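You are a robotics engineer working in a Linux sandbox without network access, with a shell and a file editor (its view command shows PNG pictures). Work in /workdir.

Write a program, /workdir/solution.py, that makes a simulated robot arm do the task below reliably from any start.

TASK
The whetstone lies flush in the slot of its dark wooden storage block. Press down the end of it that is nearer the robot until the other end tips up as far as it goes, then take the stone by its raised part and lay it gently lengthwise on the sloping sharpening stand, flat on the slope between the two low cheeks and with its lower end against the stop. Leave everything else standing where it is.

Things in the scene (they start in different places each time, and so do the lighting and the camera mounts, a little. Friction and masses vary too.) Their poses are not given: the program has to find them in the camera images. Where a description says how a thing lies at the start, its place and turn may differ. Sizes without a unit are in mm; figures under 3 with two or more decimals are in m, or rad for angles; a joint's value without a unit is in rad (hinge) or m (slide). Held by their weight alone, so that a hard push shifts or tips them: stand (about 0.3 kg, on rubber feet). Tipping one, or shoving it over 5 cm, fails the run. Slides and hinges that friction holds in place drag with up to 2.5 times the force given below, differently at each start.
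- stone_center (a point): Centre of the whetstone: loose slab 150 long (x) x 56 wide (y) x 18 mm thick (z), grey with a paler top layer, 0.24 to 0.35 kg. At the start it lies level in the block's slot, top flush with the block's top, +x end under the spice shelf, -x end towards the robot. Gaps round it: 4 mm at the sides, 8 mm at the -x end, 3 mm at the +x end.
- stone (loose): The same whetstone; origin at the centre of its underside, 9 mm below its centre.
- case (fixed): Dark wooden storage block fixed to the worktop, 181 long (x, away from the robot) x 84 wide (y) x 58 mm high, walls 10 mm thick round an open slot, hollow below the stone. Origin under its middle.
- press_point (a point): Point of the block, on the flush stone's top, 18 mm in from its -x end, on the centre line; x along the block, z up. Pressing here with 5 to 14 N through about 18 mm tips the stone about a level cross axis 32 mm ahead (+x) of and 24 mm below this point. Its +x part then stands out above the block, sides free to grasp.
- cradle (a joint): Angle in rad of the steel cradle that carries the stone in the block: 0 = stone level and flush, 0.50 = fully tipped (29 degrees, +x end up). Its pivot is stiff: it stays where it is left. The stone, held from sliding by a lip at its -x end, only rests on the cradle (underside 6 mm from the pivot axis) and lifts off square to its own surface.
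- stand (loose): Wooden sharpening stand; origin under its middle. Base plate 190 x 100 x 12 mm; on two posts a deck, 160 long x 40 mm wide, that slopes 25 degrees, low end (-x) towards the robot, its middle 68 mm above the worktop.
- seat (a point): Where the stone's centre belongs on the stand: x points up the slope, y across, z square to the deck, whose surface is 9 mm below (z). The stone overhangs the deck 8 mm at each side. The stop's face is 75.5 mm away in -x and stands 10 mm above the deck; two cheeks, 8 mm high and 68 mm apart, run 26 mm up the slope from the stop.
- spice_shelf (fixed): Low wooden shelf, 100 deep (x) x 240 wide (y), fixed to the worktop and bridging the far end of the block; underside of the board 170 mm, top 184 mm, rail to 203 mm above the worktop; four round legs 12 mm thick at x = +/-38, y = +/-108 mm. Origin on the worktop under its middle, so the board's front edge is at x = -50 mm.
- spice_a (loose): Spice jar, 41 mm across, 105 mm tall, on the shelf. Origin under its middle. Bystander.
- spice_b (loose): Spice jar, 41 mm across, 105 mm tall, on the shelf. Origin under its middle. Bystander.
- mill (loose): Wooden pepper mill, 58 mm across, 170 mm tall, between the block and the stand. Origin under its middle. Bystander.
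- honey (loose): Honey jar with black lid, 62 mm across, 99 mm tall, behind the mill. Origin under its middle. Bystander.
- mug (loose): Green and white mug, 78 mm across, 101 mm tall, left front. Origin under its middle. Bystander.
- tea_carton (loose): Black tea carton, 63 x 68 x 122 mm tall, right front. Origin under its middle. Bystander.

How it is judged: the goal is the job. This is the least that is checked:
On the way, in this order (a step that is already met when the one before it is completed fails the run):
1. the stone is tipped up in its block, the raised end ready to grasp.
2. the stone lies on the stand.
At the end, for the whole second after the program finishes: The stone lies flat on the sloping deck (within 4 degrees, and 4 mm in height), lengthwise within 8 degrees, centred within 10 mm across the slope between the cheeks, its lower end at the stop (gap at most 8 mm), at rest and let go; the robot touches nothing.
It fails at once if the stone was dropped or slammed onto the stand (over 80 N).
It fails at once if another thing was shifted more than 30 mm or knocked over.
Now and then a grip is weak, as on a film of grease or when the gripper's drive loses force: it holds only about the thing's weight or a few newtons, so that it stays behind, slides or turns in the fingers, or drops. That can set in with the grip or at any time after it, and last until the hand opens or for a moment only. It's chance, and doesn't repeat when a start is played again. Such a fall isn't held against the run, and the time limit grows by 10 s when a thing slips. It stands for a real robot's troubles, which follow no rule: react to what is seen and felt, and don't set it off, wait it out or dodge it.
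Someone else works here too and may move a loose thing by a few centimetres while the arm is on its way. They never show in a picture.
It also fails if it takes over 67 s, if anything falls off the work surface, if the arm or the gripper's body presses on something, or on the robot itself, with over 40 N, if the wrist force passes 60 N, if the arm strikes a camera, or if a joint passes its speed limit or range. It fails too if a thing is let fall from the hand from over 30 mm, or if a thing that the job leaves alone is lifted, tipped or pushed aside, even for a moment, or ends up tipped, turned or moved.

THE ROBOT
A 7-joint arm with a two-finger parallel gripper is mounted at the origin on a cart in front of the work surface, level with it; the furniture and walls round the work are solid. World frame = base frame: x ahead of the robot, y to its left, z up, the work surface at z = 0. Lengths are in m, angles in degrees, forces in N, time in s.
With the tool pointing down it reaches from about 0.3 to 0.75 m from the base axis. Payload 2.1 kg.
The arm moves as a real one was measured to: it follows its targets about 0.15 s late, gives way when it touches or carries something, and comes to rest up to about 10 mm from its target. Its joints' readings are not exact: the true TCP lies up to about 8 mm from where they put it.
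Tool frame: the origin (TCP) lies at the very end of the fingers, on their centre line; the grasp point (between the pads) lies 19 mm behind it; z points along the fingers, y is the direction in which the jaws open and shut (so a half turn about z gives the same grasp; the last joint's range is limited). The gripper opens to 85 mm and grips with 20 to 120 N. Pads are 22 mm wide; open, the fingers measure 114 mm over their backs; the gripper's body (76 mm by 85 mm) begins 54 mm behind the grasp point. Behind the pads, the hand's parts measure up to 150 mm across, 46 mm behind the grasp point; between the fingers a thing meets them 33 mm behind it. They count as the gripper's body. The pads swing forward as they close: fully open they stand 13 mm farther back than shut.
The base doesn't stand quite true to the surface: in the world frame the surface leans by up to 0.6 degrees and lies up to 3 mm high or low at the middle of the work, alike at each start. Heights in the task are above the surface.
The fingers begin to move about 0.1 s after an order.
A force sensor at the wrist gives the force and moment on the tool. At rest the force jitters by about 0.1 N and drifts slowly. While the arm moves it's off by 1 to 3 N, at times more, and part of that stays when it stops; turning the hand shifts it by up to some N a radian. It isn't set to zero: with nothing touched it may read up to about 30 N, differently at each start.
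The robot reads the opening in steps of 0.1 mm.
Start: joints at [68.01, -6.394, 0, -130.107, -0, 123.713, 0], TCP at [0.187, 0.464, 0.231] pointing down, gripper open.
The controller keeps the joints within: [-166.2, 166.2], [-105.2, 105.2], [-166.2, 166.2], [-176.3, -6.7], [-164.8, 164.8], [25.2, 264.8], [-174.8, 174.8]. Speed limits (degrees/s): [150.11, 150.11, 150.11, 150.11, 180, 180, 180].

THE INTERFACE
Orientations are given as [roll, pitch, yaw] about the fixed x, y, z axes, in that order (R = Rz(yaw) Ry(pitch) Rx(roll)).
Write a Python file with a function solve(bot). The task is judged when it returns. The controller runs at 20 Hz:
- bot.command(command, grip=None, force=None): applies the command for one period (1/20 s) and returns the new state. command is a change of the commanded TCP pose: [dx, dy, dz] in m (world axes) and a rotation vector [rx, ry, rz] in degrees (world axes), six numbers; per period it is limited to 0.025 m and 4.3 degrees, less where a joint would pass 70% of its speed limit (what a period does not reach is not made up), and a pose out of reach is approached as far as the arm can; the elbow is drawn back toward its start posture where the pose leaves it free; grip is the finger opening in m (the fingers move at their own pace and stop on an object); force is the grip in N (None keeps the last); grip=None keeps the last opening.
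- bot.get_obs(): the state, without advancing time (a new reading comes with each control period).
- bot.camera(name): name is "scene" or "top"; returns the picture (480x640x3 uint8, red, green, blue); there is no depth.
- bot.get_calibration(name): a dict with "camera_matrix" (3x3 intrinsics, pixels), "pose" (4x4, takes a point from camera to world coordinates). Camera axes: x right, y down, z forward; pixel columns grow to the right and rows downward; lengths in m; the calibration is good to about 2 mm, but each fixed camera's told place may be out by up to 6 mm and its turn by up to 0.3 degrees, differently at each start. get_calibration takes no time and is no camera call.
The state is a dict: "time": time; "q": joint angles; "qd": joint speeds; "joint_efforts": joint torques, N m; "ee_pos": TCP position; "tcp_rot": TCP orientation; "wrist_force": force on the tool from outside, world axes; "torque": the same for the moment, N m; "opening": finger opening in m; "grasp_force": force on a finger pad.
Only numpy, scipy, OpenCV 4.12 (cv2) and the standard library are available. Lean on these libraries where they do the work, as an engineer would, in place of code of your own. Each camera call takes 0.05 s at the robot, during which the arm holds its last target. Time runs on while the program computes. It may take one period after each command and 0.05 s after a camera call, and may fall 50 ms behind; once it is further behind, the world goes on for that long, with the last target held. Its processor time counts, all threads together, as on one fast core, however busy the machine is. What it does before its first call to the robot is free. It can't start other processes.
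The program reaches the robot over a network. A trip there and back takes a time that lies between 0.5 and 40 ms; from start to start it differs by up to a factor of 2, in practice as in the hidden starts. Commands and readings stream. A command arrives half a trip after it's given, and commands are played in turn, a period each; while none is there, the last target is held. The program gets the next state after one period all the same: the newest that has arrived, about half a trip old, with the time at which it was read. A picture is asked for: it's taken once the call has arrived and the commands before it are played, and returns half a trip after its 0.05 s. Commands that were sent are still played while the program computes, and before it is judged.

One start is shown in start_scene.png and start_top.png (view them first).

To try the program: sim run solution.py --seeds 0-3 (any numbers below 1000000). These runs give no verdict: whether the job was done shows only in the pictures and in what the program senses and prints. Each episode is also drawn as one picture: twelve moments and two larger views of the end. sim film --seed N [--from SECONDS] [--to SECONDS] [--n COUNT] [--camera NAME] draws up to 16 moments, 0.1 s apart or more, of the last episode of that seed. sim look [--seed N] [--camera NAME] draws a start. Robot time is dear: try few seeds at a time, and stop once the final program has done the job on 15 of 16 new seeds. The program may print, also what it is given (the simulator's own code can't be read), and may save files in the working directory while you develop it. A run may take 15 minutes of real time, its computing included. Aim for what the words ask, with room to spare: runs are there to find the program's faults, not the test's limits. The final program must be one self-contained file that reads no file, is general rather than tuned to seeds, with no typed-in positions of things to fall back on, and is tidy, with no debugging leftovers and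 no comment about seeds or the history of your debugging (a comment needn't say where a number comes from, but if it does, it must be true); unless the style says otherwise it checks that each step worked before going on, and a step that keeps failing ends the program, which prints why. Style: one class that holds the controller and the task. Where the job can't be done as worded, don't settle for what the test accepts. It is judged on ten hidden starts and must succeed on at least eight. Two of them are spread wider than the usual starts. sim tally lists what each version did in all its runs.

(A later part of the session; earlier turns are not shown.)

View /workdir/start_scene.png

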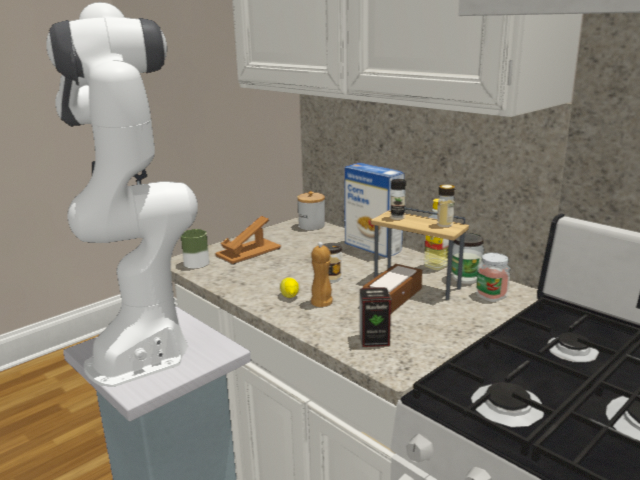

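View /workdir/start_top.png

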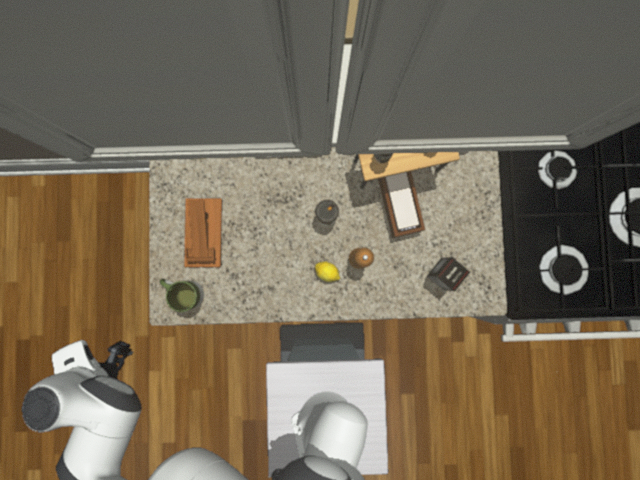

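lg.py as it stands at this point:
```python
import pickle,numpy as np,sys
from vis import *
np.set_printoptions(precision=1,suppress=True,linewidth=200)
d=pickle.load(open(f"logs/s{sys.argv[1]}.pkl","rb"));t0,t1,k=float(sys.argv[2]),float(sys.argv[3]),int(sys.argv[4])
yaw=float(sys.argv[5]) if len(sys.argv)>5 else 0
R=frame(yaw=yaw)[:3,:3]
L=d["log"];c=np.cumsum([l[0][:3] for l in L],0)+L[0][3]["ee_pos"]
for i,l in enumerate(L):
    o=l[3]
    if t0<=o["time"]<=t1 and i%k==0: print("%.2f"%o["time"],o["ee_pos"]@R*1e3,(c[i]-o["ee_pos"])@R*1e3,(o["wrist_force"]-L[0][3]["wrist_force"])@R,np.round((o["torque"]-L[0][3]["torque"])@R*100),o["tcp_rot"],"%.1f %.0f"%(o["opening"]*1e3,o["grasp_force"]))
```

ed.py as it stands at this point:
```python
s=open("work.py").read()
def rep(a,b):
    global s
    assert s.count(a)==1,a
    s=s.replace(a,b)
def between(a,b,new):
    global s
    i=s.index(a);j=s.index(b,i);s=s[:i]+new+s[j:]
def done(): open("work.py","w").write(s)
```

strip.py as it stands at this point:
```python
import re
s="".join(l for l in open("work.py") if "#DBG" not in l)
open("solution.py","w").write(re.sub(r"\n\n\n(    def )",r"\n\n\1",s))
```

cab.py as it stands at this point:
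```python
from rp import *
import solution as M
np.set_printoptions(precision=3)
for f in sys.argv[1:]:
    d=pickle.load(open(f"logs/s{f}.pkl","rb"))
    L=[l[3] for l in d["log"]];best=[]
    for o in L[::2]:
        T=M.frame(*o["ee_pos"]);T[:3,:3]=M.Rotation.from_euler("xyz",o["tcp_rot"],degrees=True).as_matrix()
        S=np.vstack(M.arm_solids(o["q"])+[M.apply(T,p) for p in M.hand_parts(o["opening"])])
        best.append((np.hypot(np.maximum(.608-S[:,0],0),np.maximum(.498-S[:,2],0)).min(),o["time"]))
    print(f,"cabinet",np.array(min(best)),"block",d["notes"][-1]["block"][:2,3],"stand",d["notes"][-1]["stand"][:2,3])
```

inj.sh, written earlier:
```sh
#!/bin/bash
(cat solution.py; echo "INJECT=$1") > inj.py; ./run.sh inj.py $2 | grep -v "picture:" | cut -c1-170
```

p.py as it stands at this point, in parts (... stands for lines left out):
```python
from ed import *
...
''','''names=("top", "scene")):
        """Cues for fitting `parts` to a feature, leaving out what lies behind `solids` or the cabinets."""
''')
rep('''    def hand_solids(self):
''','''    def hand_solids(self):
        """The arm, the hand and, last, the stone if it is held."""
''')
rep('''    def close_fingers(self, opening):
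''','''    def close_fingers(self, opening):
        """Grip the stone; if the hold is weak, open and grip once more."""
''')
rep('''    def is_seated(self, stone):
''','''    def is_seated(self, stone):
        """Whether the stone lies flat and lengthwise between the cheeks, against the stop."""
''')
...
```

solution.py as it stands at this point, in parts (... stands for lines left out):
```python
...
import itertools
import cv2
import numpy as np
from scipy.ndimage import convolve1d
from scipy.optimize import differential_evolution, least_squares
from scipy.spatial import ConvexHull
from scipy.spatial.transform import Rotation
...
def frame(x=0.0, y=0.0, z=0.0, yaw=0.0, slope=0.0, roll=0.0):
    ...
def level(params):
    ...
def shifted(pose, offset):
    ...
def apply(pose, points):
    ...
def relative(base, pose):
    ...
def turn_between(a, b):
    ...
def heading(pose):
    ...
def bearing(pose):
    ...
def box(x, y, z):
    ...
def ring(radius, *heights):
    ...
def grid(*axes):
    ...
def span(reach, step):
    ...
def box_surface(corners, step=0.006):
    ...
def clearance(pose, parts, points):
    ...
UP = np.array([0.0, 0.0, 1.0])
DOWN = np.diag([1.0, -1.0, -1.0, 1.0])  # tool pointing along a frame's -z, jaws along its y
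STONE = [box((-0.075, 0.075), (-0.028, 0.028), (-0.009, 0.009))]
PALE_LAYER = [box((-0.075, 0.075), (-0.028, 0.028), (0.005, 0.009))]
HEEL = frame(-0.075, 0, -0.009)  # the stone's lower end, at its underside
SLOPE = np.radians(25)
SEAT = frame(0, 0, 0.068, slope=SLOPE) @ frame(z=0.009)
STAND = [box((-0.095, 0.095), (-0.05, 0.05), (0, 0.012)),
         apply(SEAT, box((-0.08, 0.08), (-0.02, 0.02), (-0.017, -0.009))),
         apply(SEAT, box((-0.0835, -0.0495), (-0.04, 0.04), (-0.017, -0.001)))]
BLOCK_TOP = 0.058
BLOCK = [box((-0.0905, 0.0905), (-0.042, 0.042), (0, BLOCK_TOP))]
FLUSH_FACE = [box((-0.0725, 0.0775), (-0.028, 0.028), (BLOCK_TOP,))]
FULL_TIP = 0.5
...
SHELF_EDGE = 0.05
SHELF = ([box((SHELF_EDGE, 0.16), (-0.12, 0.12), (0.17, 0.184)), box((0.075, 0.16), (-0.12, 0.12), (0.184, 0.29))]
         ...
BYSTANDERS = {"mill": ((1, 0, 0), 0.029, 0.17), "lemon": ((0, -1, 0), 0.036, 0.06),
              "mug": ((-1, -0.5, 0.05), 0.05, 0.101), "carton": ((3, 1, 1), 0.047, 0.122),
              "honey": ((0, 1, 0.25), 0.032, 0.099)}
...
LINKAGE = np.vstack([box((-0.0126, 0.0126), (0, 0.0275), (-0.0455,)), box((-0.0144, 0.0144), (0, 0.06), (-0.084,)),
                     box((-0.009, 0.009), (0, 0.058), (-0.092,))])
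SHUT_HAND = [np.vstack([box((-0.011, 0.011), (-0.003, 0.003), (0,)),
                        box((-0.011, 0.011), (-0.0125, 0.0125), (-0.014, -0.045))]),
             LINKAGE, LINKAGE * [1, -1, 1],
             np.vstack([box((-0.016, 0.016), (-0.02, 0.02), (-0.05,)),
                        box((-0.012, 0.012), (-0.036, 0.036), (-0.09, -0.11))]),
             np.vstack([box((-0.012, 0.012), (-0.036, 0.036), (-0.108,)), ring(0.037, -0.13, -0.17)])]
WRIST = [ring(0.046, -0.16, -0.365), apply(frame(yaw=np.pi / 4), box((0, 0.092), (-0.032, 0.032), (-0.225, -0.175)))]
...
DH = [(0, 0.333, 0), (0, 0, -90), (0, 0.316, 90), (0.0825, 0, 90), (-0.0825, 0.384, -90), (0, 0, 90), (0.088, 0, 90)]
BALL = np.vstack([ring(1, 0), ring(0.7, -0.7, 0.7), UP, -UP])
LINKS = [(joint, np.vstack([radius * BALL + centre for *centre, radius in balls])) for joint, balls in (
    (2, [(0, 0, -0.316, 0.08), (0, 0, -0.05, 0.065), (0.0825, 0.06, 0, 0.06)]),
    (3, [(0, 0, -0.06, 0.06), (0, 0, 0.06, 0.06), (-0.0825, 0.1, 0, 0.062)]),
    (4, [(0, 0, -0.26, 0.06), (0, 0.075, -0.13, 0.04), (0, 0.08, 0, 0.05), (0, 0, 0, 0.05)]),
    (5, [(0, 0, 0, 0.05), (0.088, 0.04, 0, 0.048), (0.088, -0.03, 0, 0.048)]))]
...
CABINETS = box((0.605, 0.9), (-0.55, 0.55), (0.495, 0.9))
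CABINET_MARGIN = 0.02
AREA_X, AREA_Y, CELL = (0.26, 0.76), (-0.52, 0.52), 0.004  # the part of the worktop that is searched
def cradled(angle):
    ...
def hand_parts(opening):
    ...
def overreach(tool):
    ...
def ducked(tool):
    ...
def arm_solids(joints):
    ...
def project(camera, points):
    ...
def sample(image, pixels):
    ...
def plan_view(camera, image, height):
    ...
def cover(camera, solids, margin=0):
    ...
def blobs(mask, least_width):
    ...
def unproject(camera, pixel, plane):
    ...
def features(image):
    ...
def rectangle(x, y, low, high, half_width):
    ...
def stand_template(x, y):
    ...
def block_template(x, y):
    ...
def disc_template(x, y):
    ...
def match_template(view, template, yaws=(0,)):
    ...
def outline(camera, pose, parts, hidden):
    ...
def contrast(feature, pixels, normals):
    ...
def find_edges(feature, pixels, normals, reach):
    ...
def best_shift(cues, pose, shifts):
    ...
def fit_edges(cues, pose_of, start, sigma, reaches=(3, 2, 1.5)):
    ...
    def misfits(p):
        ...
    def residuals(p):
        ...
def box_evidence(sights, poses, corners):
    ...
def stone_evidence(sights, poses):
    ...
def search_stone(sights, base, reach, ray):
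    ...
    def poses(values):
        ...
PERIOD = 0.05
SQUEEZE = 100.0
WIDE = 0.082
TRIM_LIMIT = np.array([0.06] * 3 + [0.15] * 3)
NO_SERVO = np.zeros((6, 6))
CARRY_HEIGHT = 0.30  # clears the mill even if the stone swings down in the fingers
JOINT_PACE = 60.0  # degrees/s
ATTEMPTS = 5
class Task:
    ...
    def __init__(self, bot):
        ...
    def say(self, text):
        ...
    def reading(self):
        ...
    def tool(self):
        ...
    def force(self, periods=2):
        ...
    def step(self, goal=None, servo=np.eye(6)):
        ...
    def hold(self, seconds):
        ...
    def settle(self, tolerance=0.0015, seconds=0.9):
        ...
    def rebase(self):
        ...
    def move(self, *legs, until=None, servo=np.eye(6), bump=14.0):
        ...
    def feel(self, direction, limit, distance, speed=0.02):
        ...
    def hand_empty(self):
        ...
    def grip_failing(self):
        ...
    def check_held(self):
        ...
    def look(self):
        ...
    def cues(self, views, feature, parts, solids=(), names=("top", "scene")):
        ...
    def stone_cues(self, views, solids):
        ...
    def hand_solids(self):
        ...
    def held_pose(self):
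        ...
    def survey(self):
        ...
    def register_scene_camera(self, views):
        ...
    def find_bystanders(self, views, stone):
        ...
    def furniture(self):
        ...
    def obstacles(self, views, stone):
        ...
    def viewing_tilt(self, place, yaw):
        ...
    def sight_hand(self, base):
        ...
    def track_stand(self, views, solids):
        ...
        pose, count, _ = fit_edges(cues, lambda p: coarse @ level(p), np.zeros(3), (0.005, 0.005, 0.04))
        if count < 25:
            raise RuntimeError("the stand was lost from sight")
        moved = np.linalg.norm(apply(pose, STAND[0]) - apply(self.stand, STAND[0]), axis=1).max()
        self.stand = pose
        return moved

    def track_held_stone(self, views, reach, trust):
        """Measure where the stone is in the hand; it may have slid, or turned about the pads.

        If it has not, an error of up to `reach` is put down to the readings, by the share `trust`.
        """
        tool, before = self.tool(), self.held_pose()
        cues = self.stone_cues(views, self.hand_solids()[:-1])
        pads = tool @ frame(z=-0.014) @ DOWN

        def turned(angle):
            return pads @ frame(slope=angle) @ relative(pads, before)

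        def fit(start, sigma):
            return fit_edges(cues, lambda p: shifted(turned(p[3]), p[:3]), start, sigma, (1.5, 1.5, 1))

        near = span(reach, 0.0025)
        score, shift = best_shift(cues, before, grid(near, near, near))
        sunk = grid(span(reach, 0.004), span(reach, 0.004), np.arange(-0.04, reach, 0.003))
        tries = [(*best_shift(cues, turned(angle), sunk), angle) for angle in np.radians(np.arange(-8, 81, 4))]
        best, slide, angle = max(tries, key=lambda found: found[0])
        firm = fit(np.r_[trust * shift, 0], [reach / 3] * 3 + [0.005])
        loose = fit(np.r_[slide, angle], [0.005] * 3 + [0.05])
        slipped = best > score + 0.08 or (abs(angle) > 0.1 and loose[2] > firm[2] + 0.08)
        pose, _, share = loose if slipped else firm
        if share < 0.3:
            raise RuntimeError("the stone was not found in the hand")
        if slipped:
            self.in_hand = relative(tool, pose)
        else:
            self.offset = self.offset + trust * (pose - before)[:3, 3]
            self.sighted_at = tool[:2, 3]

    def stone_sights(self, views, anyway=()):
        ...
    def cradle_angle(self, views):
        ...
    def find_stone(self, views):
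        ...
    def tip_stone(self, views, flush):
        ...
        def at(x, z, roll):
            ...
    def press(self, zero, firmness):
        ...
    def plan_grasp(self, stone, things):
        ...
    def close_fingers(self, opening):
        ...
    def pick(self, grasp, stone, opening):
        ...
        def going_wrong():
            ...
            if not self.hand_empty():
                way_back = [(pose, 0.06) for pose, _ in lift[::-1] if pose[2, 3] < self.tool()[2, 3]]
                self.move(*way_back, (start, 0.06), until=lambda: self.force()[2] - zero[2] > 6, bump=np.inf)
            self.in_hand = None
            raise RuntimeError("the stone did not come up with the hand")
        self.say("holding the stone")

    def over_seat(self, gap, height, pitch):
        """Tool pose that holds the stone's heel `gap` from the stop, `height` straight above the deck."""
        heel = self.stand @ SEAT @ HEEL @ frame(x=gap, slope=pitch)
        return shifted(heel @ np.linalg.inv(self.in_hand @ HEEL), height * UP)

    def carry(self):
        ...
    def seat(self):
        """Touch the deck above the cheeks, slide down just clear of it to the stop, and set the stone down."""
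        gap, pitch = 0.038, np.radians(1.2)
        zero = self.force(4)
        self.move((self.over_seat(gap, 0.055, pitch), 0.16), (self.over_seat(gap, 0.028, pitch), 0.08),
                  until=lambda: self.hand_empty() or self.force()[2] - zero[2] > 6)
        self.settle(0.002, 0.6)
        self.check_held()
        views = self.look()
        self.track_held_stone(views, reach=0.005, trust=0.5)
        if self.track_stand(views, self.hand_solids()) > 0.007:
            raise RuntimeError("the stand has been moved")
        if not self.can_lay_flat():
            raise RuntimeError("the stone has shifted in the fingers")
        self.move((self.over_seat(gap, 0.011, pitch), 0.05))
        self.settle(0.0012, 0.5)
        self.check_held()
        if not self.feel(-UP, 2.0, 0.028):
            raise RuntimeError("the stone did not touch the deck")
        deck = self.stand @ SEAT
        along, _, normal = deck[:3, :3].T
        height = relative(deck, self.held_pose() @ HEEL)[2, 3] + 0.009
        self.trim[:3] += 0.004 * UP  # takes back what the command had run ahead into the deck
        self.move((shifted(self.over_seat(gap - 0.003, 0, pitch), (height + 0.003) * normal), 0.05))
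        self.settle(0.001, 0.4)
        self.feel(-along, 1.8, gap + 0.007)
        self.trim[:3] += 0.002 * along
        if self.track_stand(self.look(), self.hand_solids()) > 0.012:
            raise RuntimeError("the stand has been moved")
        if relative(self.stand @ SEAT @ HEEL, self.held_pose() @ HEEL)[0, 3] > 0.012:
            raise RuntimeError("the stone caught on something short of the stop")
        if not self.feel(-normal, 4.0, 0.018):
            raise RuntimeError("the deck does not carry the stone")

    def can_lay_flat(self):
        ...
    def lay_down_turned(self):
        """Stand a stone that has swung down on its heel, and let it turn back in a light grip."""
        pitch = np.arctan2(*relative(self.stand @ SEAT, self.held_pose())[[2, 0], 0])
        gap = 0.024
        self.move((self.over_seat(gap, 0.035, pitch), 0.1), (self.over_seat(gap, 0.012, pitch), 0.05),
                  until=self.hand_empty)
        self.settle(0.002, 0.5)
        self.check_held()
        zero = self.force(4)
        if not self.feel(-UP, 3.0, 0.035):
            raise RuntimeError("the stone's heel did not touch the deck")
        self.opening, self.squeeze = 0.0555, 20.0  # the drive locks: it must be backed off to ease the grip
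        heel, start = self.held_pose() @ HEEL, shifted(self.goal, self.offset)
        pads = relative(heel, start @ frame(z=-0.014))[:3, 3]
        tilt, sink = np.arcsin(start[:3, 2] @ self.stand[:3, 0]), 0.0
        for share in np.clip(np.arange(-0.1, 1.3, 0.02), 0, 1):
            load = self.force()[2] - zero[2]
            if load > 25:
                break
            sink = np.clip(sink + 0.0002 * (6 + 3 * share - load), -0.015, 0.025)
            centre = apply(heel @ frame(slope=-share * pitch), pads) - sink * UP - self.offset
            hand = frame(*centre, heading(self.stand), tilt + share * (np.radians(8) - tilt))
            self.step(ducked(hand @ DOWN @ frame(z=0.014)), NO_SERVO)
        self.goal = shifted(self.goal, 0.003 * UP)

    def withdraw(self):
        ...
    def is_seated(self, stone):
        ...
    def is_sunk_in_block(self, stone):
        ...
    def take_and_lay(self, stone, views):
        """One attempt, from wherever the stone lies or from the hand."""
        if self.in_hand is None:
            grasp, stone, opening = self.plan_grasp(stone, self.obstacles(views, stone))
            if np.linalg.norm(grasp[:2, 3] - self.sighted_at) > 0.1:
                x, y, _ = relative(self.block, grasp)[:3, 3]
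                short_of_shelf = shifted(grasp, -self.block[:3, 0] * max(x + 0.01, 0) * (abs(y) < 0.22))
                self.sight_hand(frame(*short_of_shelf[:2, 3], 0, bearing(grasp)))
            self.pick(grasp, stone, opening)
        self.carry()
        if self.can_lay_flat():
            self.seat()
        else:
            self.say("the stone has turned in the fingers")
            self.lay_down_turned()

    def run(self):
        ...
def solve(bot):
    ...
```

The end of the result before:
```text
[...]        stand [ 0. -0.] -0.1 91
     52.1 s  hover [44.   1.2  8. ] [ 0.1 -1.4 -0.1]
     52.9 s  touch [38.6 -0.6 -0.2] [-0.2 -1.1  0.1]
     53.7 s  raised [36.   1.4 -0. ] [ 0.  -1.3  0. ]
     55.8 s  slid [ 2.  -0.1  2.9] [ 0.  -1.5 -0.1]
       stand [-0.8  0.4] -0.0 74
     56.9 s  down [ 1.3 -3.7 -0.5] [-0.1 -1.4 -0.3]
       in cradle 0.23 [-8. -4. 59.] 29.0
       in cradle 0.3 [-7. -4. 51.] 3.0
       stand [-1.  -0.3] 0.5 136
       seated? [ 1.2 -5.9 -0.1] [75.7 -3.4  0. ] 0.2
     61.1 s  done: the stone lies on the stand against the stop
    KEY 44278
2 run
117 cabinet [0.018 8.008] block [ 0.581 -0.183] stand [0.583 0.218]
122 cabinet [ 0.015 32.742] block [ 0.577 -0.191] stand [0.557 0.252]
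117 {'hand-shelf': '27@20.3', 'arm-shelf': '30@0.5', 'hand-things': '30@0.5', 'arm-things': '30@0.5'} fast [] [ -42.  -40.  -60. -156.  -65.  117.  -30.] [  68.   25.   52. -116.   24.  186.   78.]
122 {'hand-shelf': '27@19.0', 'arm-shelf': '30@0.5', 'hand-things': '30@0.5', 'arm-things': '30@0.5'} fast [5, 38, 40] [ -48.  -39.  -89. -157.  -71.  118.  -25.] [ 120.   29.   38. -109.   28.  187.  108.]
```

```bash
cd /workdir && python3 lg.py 117 16.2 19.2 1 -0.2
```

```text
16.24 [634.8 -65.5  88.8] [11.2 -2.3 -0.6] [-2.  -1.2 -0.7] [ 8. 47. -7.] [-179.7  -28.8  -12.3] 82.1 0
16.29 [636.2 -65.5  87.8] [10.4 -2.1 -0.7] [-2.  -0.6 -0.2] [ 7. 46. -6.] [-179.7  -28.8  -12.3] 82.1 0
16.34 [637.4 -65.5  87.2] [ 9.9 -2.1 -1.4] [-1.9 -0.5 -0.3] [ 7. 47. -6.] [-179.7  -28.9  -12.2] 82.1 0
16.39 [638.2 -65.4  86.9] [ 9.7 -2.2 -2.6] [-1.8 -0.6 -0.1] [ 8. 47. -6.] [-179.8  -28.9  -12.1] 82.1 0
16.44 [638.8 -65.2  86.4] [ 9.8 -2.3 -3.9] [-2.1 -0.8  0.1] [ 7. 47. -7.] [-179.8  -28.9  -11.9] 82.1 0
16.49 [639.2 -64.9  85.7] [10.  -2.5 -5.2] [-2.4 -0.9  0.2] [ 9. 47. -6.] [-179.9  -28.8  -11.7] 82.1 0
16.54 [639.4 -64.7  84.7] [10.5 -2.7 -6.1] [-2.2 -1.   0.1] [ 8. 47. -7.] [-180.   -28.8  -11.5] 82.1 0
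16.59 [639.7 -64.5  83.2] [11.  -3.  -6.6] [-2.2 -0.9  0.1] [ 8. 45. -6.] [180.  -28.7 -11.3] 82.1 0
16.64 [640.1 -64.3  81.5] [11.5 -3.3 -6.8] [-2.  -0.8  0.2] [ 8. 48. -6.] [179.9 -28.7 -11.2] 82.1 0
16.69 [640.6 -64.2  79.5] [11.9 -3.5 -6.7] [-2.  -0.6 -0.1] [ 9. 47. -5.] [179.8 -28.6 -11. ] 82.1 0
16.74 [641.2 -64.   77.4] [12.1 -3.8 -6.4] [-1.9 -0.7 -0.2] [ 9. 47. -5.] [179.8 -28.6 -10.9] 82.1 0
16.79 [641.9 -64.   75.3] [12.2 -4.  -5.7] [-1.8 -0.5 -0.2] [ 8. 48. -6.] [179.8 -28.6 -10.8] 82.1 0
16.84 [642.8 -63.9  73.2] [12.  -4.2 -4.8] [-1.4 -1.  -0.4] [ 8. 48. -6.] [179.7 -28.6 -10.7] 82.1 0
16.89 [643.8 -63.9  71.3] [11.5 -4.4 -3.7] [-1.5 -1.3 -0.4] [ 9. 48. -7.] [179.7 -28.6 -10.8] 82.1 0
16.94 [644.9 -63.9  69.6] [10.8 -4.5 -2.4] [-2.  -0.8 -0.7] [ 9. 47. -6.] [179.8 -28.6 -10.8] 82.1 0
16.99 [645.8 -64.1  68.2] [10.  -4.4 -1.2] [-1.8 -0.8 -0.6] [ 8. 48. -7.] [179.8 -28.6 -10.9] 82.1 0
17.04 [646.7 -64.4  67.1] [ 9.2 -4.3 -0.1] [-1.9 -0.9 -0.5] [ 8. 47. -5.] [179.8 -28.7 -11. ] 82.1 0
17.09 [647.4 -64.7  66.3] [ 8.4 -4.   0.8] [-2.3 -0.6 -0.7] [ 8. 48. -6.] [179.9 -28.7 -11.1] 82.1 0
17.14 [648.  -65.   66.1] [ 7.7 -3.8  1.3] [-2.2 -0.4 -0.3] [ 8. 47. -6.] [179.9 -28.7 -11.2] 82.1 0
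17.19 [648.4 -65.3  66. ] [ 7.  -3.4  1.6] [-2.1 -0.7 -0.4] [ 9. 47. -6.] [179.9 -28.7 -11.3] 82.1 0
17.24 [648.6 -65.6  66.2] [ 6.5 -3.2  1.7] [-2.  -0.8 -0.1] [ 9. 46. -7.] [179.9 -28.8 -11.4] 82.1 0
17.29 [648.9 -65.7  66.4] [ 6.  -3.   1.7] [-2.1 -0.7 -0.1] [ 7. 46. -6.] [180.  -28.8 -11.5] 82.1 0
17.34 [648.9 -65.6  66.4] [ 5.6 -2.9  1.9] [-1.9 -0.6 -0.2] [ 8. 47. -6.] [180.  -28.8 -11.6] 82.1 0
17.39 [649.  -65.6  66.5] [ 5.1 -2.8  2.1] [-2.  -0.5 -0.3] [ 9. 48. -6.] [-180.   -28.8  -11.7] 82.1 0
17.44 [649.1 -65.6  66.5] [ 4.7 -2.8  2.2] [-1.9 -0.6 -0.3] [ 9. 48. -7.] [-180.   -28.8  -11.7] 82.1 0
17.49 [649.1 -65.5  66.5] [ 4.3 -2.8  2.4] [-2.  -0.5 -0.2] [ 8. 47. -6.] [-179.9  -28.8  -11.8] 82.1 0
17.54 [649.2 -65.5  66.5] [ 4.2 -2.8  2.4] [-2.  -0.6 -0.4] [ 8. 48. -6.] [-179.9  -28.8  -11.8] 82.1 0
17.59 [649.2 -65.4  66.6] [ 4.2 -2.9  2.3] [-1.9 -0.6 -0.5] [ 8. 47. -7.] [-179.9  -28.8  -11.8] 82.1 0
17.64 [649.2 -65.4  66.6] [ 4.1 -2.9  2.3] [-2.  -0.6 -0.5] [ 8. 47. -5.] [-179.9  -28.8  -11.8] 77.4 0
17.69 [649.3 -65.4  66.6] [ 4.1 -2.9  2.3] [-2.  -0.6 -0.3] [ 8. 48. -7.] [-179.9  -28.8  -11.8] 70.8 0
17.74 [649.4 -65.4  66.7] [ 4.  -3.   2.2] [-2.  -0.6 -0.3] [ 9. 48. -7.] [-179.9  -28.8  -11.8] 63.7 0
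17.79 [649.4 -65.4  66.7] [ 4.  -3.   2.2] [-2.  -0.6 -0.3] [ 8. 47. -6.] [-179.9  -28.8  -11.8] 56.4 0
17.84 [649.5 -65.3  66.9] [ 3.8 -3.   2. ] [-5.6 -0.3  4. ] [ 27. 112.   1.] [-179.9  -28.8  -11.9] 54.3 104
17.89 [649.5 -65.4  66.8] [ 3.9 -3.   2.1] [-5.9 -0.3  3.9] [ 26. 123.   2.] [-179.9  -28.8  -11.9] 54.3 104
17.94 [649.5 -65.4  66.8] [ 3.9 -3.   2.1] [-6.4 -0.3  3.7] [ 23. 130.   2.] [-179.9  -28.8  -11.9] 54.3 104
17.99 [649.6 -65.3  66.9] [ 3.8 -3.   2. ] [-3.6 -0.4  1.2] [19. 72. -2.] [-180.   -28.8  -11.9] 54.3 105
18.04 [649.6 -65.4  66.9] [ 3.8 -3.   2. ] [-4.8 -0.5  1.6] [21. 88.  0.] [-180.   -28.8  -11.9] 54.3 105
18.09 [649.6 -65.3  66.8] [ 3.4 -3.   2.5] [-1.1 -0.6 -1.9] [12. 44. -7.] [-180.   -28.8  -11.9] 55.5 31
18.14 [649.6 -65.2  66.9] [ 2.8 -3.   3. ] [-1.6 -0.5 -2.1] [11. 57. -6.] [-180.   -28.8  -11.9] 55.6 25
18.19 [649.6 -65.2  66.9] [ 2.4 -3.   3.1] [-1.8 -0.5 -2.2] [13. 63. -6.] [-180.   -28.8  -11.9] 55.6 24
18.24 [649.7 -65.2  66.9] [ 1.9 -3.   3.2] [-1.7 -0.5 -2.2] [12. 64. -6.] [-180.   -28.8  -11.9] 55.6 24
18.29 [649.6 -65.2  66.8] [ 1.5 -3.   3.3] [-1.7 -0.5 -2. ] [12. 60. -7.] [-180.   -28.8  -11.9] 55.6 24
18.34 [649.6 -65.1  66.8] [ 1.  -3.   3.5] [-1.5 -0.6 -1.8] [11. 55. -7.] [180.  -28.8 -11.8] 55.6 24
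18.39 [649.6 -65.1  66.8] [ 0.6 -3.   3.6] [-1.4 -0.6 -1.9] [12. 50. -7.] [180.  -28.8 -11.8] 55.6 24
18.44 [649.6 -65.1  66.8] [ 0.1 -3.   3.7] [-1.2 -0.4 -1.8] [16. 47. -7.] [180.  -28.8 -11.8] 55.6 24
18.49 [649.6 -65.1  66.8] [-0.3 -3.   3.8] [-1.  -0.3 -1.7] [20. 41. -8.] [180.  -28.8 -11.8] 55.6 24
18.54 [649.6 -65.1  66.8] [-0.3 -3.   3.8] [-1.  -0.2 -1.7] [22. 35. -7.] [180.  -28.8 -11.8] 55.6 24
18.59 [649.6 -65.1  66.8] [-0.3 -3.   3.8] [-0.8 -0.2 -1.6] [23. 33. -6.] [180.  -28.8 -11.8] 55.6 24
18.64 [649.5 -65.1  66.7] [-0.2 -2.9  3.9] [-2.3 -0.5 -0.3] [10. 48. -6.] [179.9 -28.8 -11.8] 60.2 0
18.69 [649.5 -65.4  66.7] [-0.2 -2.7  3.9] [-2.2 -0.5 -0.4] [ 9. 48. -6.] [179.9 -28.8 -11.7] 67.3 0
18.74 [649.4 -65.6  66.7] [-0.1 -2.4  4. ] [-2.1 -0.7 -0.4] [ 8. 47. -7.] [179.9 -28.8 -11.7] 73.4 0
18.79 [649.3 -65.8  66.7] [-0.1 -2.3  4. ] [-2.  -0.7 -0.3] [ 8. 47. -6.] [179.9 -28.8 -11.7] 73.9 0
18.84 [649.3 -66.   66.7] [-0.1 -2.1  3.9] [-2.  -0.5 -0.2] [ 8. 49. -6.] [179.9 -28.8 -11.7] 73.9 0
18.89 [649.3 -66.   66.7] [-0.1 -2.1  4. ] [-1.9 -0.5 -0.3] [ 8. 47. -7.] [179.8 -28.8 -11.6] 73.9 0
18.94 [649.3 -65.9  66.7] [-0.1 -2.2  4.1] [-1.9 -0.6 -0.2] [ 8. 47. -5.] [179.8 -28.8 -11.6] 73.9 0
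18.99 [649.3 -65.8  66.6] [-0.2 -2.3  4.3] [-1.9 -0.6 -0.3] [ 7. 46. -6.] [179.8 -28.8 -11.6] 73.9 0
19.04 [649.3 -65.8  66.7] [-0.5 -2.3  4.7] [-2.  -0.6 -0.4] [ 9. 47. -7.] [179.8 -28.8 -11.6] 73.9 0
19.09 [649.4 -65.8  66.7] [-0.9 -2.3  5.4] [-2.  -0.5 -0.3] [ 9. 47. -7.] [179.8 -28.8 -11.6] 73.9 0
19.14 [649.4 -65.9  66.7] [-1.6 -2.2  6.5] [-1.9 -0.5 -0.3] [ 8. 47. -6.] [179.8 -28.8 -11.6] 73.9 0
19.19 [649.4 -66.1  66.8] [-2.5 -2.   8.1] [-2.  -0.3 -0.2] [ 9. 49. -7.] [179.8 -28.8 -11.6] 73.9 0
```

```bash
cd /workdir && cat > p.py <<'E'
from ed import *
between("    def close_fingers","    def over_seat",'''    def approach(self, grasp, opening):
        """Bring the open fingers round the stone, stopping short if they touch something."""
        self.opening, self.squeeze = opening, SQUEEZE
        legs = [(grasp @ frame(z=-0.08), 0.15), (grasp @ frame(z=-0.02), 0.09)]
        if self.tool()[2, 3] > 0.2:
            legs.insert(0, (grasp @ frame(z=(0.22 - grasp[2, 3]) / grasp[2, 2]), 0.2))
        self.move(*legs)
        zero = self.force(4)
        if not self.move((grasp, 0.04), until=lambda: np.linalg.norm(self.force() - zero) > 5):
            self.move((self.tool() @ frame(z=-0.003), 0.05))
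        self.settle(0.002, 0.5)

    def pick(self, stone):
        """Close on the stone and lift it clear of what it lay in or on; a weak grip is taken anew."""
        start, opening, zero = shifted(self.goal, self.offset), self.opening, self.force(4)
        # Under the shelf the stone must be drawn back before it can go up.
        corners = apply(relative(self.block, stone), STONE[0])
        beneath = abs(corners[:, 1]).min() < 0.14
        back = -self.block[:3, 0] * max(0, corners[:, 0].max() - SHELF_EDGE + 0.016) * beneath
        lift = [(shifted(start, 0.02 * UP), 0.05), (shifted(start, 0.05 * UP), 0.08),
                (shifted(start, 0.06 * UP + back), 0.08), (shifted(start, 0.1 * UP + 1.1 * back), 0.14)]

        def risen():
            return self.tool()[2, 3] - start[2, 3]

        def going_wrong():
            return (self.hand_empty() or (risen() < 0.04 and self.grip_failing())
                    or np.linalg.norm(self.force() - zero) > 20)

        for _ in range(3):
            self.opening = 0.0
            self.hold(0.55)
            # The jaws centre the stone and square it up; only its place and slope between them are kept.
            seen = relative(self.tool() @ DOWN, stone)
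            if self.state["opening"] < 0.062 and self.move(*lift, until=going_wrong, bump=np.inf):
                self.in_hand = DOWN @ frame(seen[0, 3], 0, seen[2, 3], slope=np.arcsin(seen[2, 0]))
                self.say("holding the stone")
                return
            if self.hand_empty():
                break
            disturbed = risen() > 0.005
            way_back = [(pose, 0.06) for pose, _ in lift[::-1] if pose[2, 3] < self.tool()[2, 3]]
            self.move(*way_back, (start, 0.06), until=lambda: self.force()[2] - zero[2] > 6, bump=np.inf)
            if disturbed:
                break
            self.say("the grip is poor")
            self.opening = opening
            self.hold(0.6)
        raise RuntimeError("the stone did not come up with the hand")

''')
rep("            self.pick(grasp, stone, opening)\n","            self.approach(grasp, opening)\n            self.pick(stone)\n")
rep('''        self.move((self.over_seat(gap, 0.035, pitch), 0.1), (self.over_seat(gap, 0.012, pitch), 0.05),
                  until=self.hand_empty)
        self.settle(0.002, 0.5)
        self.check_held()
''','''        self.move((self.over_seat(gap, 0.04, pitch), 0.1), (self.over_seat(gap, 0.02, pitch), 0.05),
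                  until=self.hand_empty)
        self.settle(0.002, 0.5)
        self.check_held()
        self.check_stand(self.look(), 0.007)
''')
rep("if not self.feel(-UP, 3.0, 0.035):","if not self.feel(-UP, 3.0, 0.04):")
rep('''        if self.track_stand(views, self.hand_solids()) > 0.007:
            raise RuntimeError("the stand has been moved")
''','''        self.check_stand(views, 0.007)
''')
rep('''        if self.track_stand(self.look(), self.hand_solids()) > 0.012:
            raise RuntimeError("the stand has been moved")
''','''        self.check_stand(self.look(), 0.012)
''')
rep('''    def track_held_stone(''','''    def check_stand(self, views, tolerance):
        if self.track_stand(views, self.hand_solids()) > tolerance:
            raise RuntimeError("the stand has been moved")

    def track_held_stone(''')
done()
E
python3 p.py; python3 strip.py;  ./inj.sh '{"12085":(0.3,99,.0558),"44278":(3.5,.25,.0561)}' 117,122; python3 cab.py 117 122
```

```text
seed 117: ran (41.37 s, 1.99 s of it while the program computed)
  peaks (forces smoothed over 0.04 s; joint_speed as a share of its limit): {'wrist_N': 27.66, 'joint_speed': 0.51}; upsets: ['stand was moved 29 mm at 24.1 s']
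  printed:
       hand [-9.7  3.7  0.2] 0.8
       touch z -4.0
       press [-70.5   0.6  38.6] 14.1 [ 2.4  0.5 24.7]
     13.8 s  pressed; the stone is tipped by 32 degrees
       grasp room 0.009649059816982877
     18.5 s  the grip is poor
       [injection 17.9-18.5]
     21.4 s  holding the stone
       held [ 4.5 -0.6 -1.6] 0.0 0.79 0.79 [ 4.  0. -1.] 0.0 76 72 0.7 0.66 1.0
       stand [13.1 26.6] 0.2 112
       held [-2.1  0.1 -2.1] 0.0 0.94 0.94 [-4.  0. -1.] 0.0 54 49 0.78 0.72 1.0
       stand [1.  0.3] 0.5 73
     30.1 s  hover [42.2  0.8  8.1] [ 0.3 -1.2  0.1]
     31.0 s  touch [38.1 -0.  -1.4] [-0.  -1.2  0. ]
     31.8 s  raised [37.4  1.3 -1.1] [ 0.1 -1.3  0. ]
     33.9 s  slid [0.  0.1 2. ] [ 0.1 -1.6 -0.2]
       stand [-3.2  0.7] -0.4 74
     35.0 s  down [ 0.2 -1.  -0.9] [ 0.3 -1.1 -0.3]
       in cradle 0.21 [-6. -4. 60.] 29.0
       in cradle 0.31 [-4.  4. 47.] -1.0
       stand [-2.4 -0.2] 0.6 136
       seated? [ 0.1 -1.1 -0.4] [74.6 -3.3 -0.8] 0.2
     39.3 s  done: the stone lies on the stand against the stop
    KEY 12085
seed 122: ran (41.74 s, 2.6 s of it while the program computed)
  peaks (forces smoothed over 0.04 s; joint_speed as a share of its limit): {'wrist_N': 27.09, 'joint_speed': 0.63}; upsets: ['stand was moved 25 mm at 24.9 s']
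  printed:
       hand [-11.5  -1.8   0.8] 0.77
       touch z -4.7
       press [-69.6   0.8  38.4] 15.3 [ 1.  -0.1 25.2]
     13.8 s  pressed; the stone is tipped by 31 degrees
       grasp room 0.009649059816982877
     19.5 s  holding the stone
       [injection 21.0-21.3]
       held [ 40.1   0.3 -26.2] 51.2 0.28 0.62 [ 12.   4. -10.] 52.0 18 71 0.19 0.82 51.0
       stand [-0.   0.9] 0.1 143
     24.0 s  the stone has turned in the fingers
       stand [ -3.  -25.2] -0.3 160
     26.5 s  the stand has been moved
       held [-4.8 -4.2  3.3] 0.1 0.67 0.67 [-4. -4.  2.] 0.0 71 72 0.83 0.84 0.0
       stand [0.3 0.4] 0.2 143
     28.1 s  the stone has turned in the fingers
       stand [-0.5 -0.4] -0.3 149
     32.1 s  heel [25.7  1.1 -2.5] [  0.4 -64.2   0.1]
       in cradle 0.23 [-9. -4. 58.] 29.0
       in cradle 0.3 [-9. -4. 52.] 3.0
       stand [1.2 0.1] 0.7 129
       seated? [ 0.7 -1.2  0.5] [75.2 -2.5  0.5] 0.3
     39.7 s  done: the stone lies on the stand against the stop
    KEY 44278
2 run
117 cabinet [0.018 7.75 ] block [ 0.581 -0.183] stand [0.583 0.218]
122 cabinet [ 0.017 37.242] block [ 0.577 -0.191] stand [0.549 0.253]
```

```bash
cd /workdir && grep -c DBG solution.py; md5sum solution.py; sim run solution.py --seeds 200-203 | tee f1.log
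```

```text
0
e5e3e7ffc87dc1abc7f672c01527db4f  solution.py
seed 200: ran (38.33 s, 2.63 s of it while the program computed)
  peaks (forces smoothed over 0.04 s; joint_speed as a share of its limit): {'wrist_N': 27.92, 'joint_speed': 0.33}
  printed:
     14.1 s  pressed; the stone is tipped by 29 degrees
     20.0 s  holding the stone
     36.2 s  done: the stone lies on the stand against the stop
seed 201: ran (38.71 s, 2.59 s of it while the program computed)
  peaks (forces smoothed over 0.04 s; joint_speed as a share of its limit): {'wrist_N': 26.7, 'joint_speed': 0.67}
  printed:
     14.0 s  pressed; the stone is tipped by 32 degrees
     19.9 s  holding the stone
     36.6 s  done: the stone lies on the stand against the stop
seed 202: ran (38.33 s, 2.52 s of it while the program computed)
  peaks (forces smoothed over 0.04 s; joint_speed as a share of its limit): {'wrist_N': 25.62, 'joint_speed': 0.55}
  printed:
     13.1 s  pressed; the stone is tipped by 29 degrees
     19.1 s  holding the stone
     36.2 s  done: the stone lies on the stand against the stop
seed 203: ran (44.08 s, 3.42 s of it while the program computed)
  peaks (forces smoothed over 0.04 s; joint_speed as a share of its limit): {'wrist_N': 25.51, 'joint_speed': 0.68}; upsets: ['stand was moved 23 mm at 24.2 s']
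  printed:
     12.9 s  pressed; the stone is tipped by 28 degrees
     19.3 s  holding the stone
     26.2 s  the stand has been moved
     41.9 s  done: the stone lies on the stand against the stop
seed 200 drawn, picture: /workdir/pics/film_48_200.png
seed 201 drawn, picture: /workdir/pics/film_48_201.png
seed 202 drawn, picture: /workdir/pics/film_48_202.png
seed 203 drawn, picture: /workdir/pics/film_48_203.png
4 run
```

```bash
cd /workdir && cat > ends.py <<'E'
import cv2,sys,glob,numpy as np
r=[]
for s in sys.argv[1:]:
    f=sorted(glob.glob(f"pics/film_*_{s}.png"),key=lambda p:int(p.split("_")[1]))[-1];im=cv2.imread(f)
    a=np.hstack([cv2.resize(im[0:225,0:300][60:200,60:270],(390,260)),cv2.resize(im[810:1000,120:490],(506,260),interpolation=cv2.INTER_CUBIC),cv2.resize(im[810:1040,730:1120],(441,260),interpolation=cv2.INTER_CUBIC)])
    cv2.putText(a,s,(5,20),0,.7,(0,255,255),2);r.append(a)
cv2.imwrite("pics/ends.png",np.vstack(r))
E
python3 ends.py 200 201 202 203
```

View /workdir/pics/ends.png

View /workdir/pics/film_48_201.png

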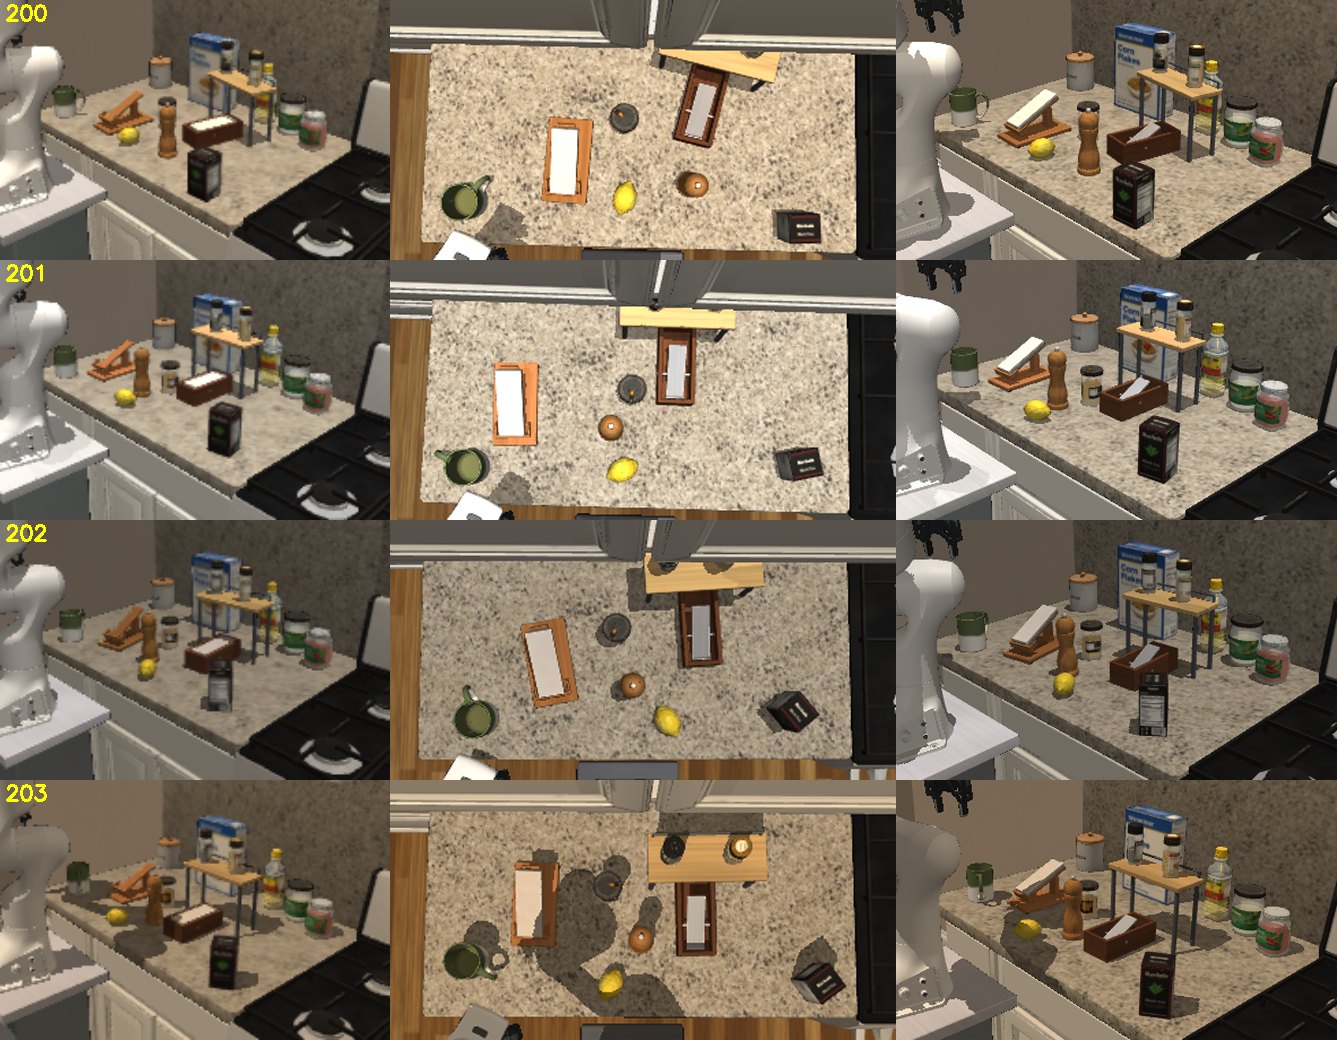

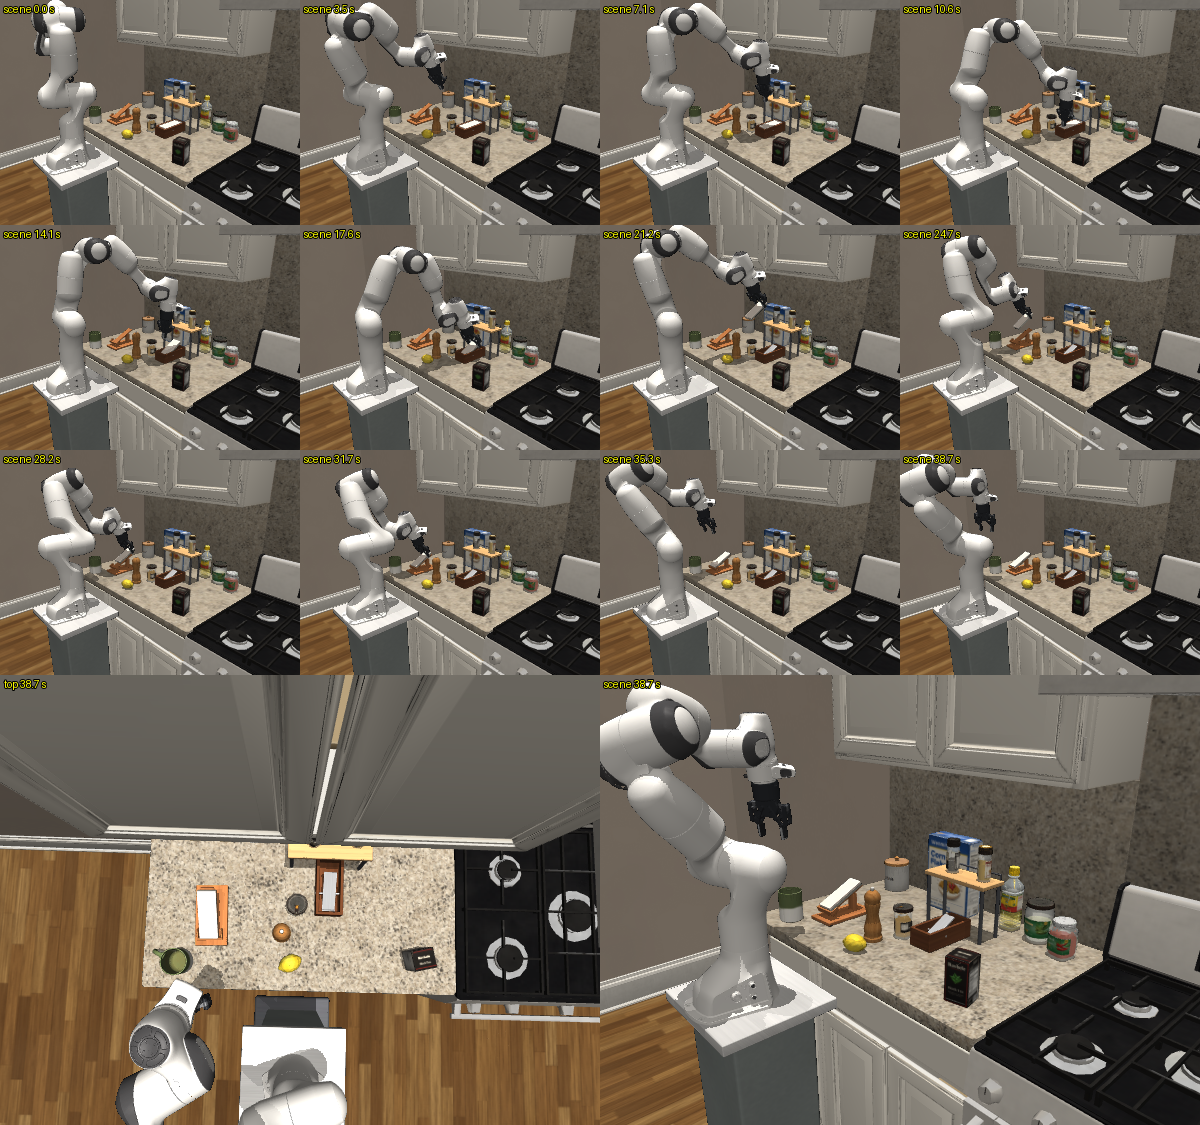

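```bash
cd /workdir && sim run solution.py --seeds 204-209 | tee f2.log | grep -v picture; python3 ends.py 204 205 206 207 208 209
```

View /workdir/pics/ends.png

```text
seed 204: ran (40.38 s, 2.91 s of it while the program computed)
  peaks (forces smoothed over 0.04 s; joint_speed as a share of its limit): {'wrist_N': 25.35, 'joint_speed': 0.68}
  printed:
     13.8 s  pressed; the stone is tipped by 30 degrees
     20.1 s  holding the stone
     38.2 s  done: the stone lies on the stand against the stop
seed 205: ran (38.69 s, 2.81 s of it while the program computed)
  peaks (forces smoothed over 0.04 s; joint_speed as a share of its limit): {'wrist_N': 26.57, 'joint_speed': 0.43}; upsets: ['stand was moved 21 mm at 22.5 s']
  printed:
     13.5 s  pressed; the stone is tipped by 28 degrees
     19.4 s  holding the stone
     36.6 s  done: the stone lies on the stand against the stop
seed 206: ran (45.92 s, 2.89 s of it while the program computed)
  peaks (forces smoothed over 0.04 s; joint_speed as a share of its limit): {'wrist_N': 27.99, 'joint_speed': 0.69}; upsets: ['stand was moved 22 mm at 25.8 s']
  printed:
     14.1 s  pressed; the stone is tipped by 29 degrees
     20.3 s  holding the stone
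     27.8 s  the stand has been moved
     43.7 s  done: the stone lies on the stand against the stop
seed 207: ran (40.41 s, 3.31 s of it while the program computed)
  peaks (forces smoothed over 0.04 s; joint_speed as a share of its limit): {'wrist_N': 25.76, 'joint_speed': 0.66}; upsets: ['stand was moved 16 mm at 22.5 s']
  printed:
     13.4 s  pressed; the stone is tipped by 32 degrees
     19.6 s  holding the stone
     38.0 s  done: the stone lies on the stand against the stop
seed 208: ran (52.03 s, 1.7 s of it while the program computed)
  peaks (forces smoothed over 0.04 s; joint_speed as a share of its limit): {'wrist_N': 41.25, 'joint_speed': 0.47}
  printed:
     12.5 s  pressed; the stone is tipped by 25 degrees
     18.7 s  pressed; the stone is tipped by 21 degrees
     25.5 s  pressed; the stone is tipped by 29 degrees
     29.5 s  the grip is poor
     32.5 s  holding the stone
     50.1 s  done: the stone lies on the stand against the stop
seed 209: ran (37.03 s, 2.27 s of it while the program computed)
  peaks (forces smoothed over 0.04 s; joint_speed as a share of its limit): {'wrist_N': 24.95, 'joint_speed': 0.67}
  printed:
     11.1 s  pressed; the stone is tipped by 31 degrees
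     17.3 s  holding the stone
     35.3 s  done: the stone lies on the stand against the stop
6 run
```

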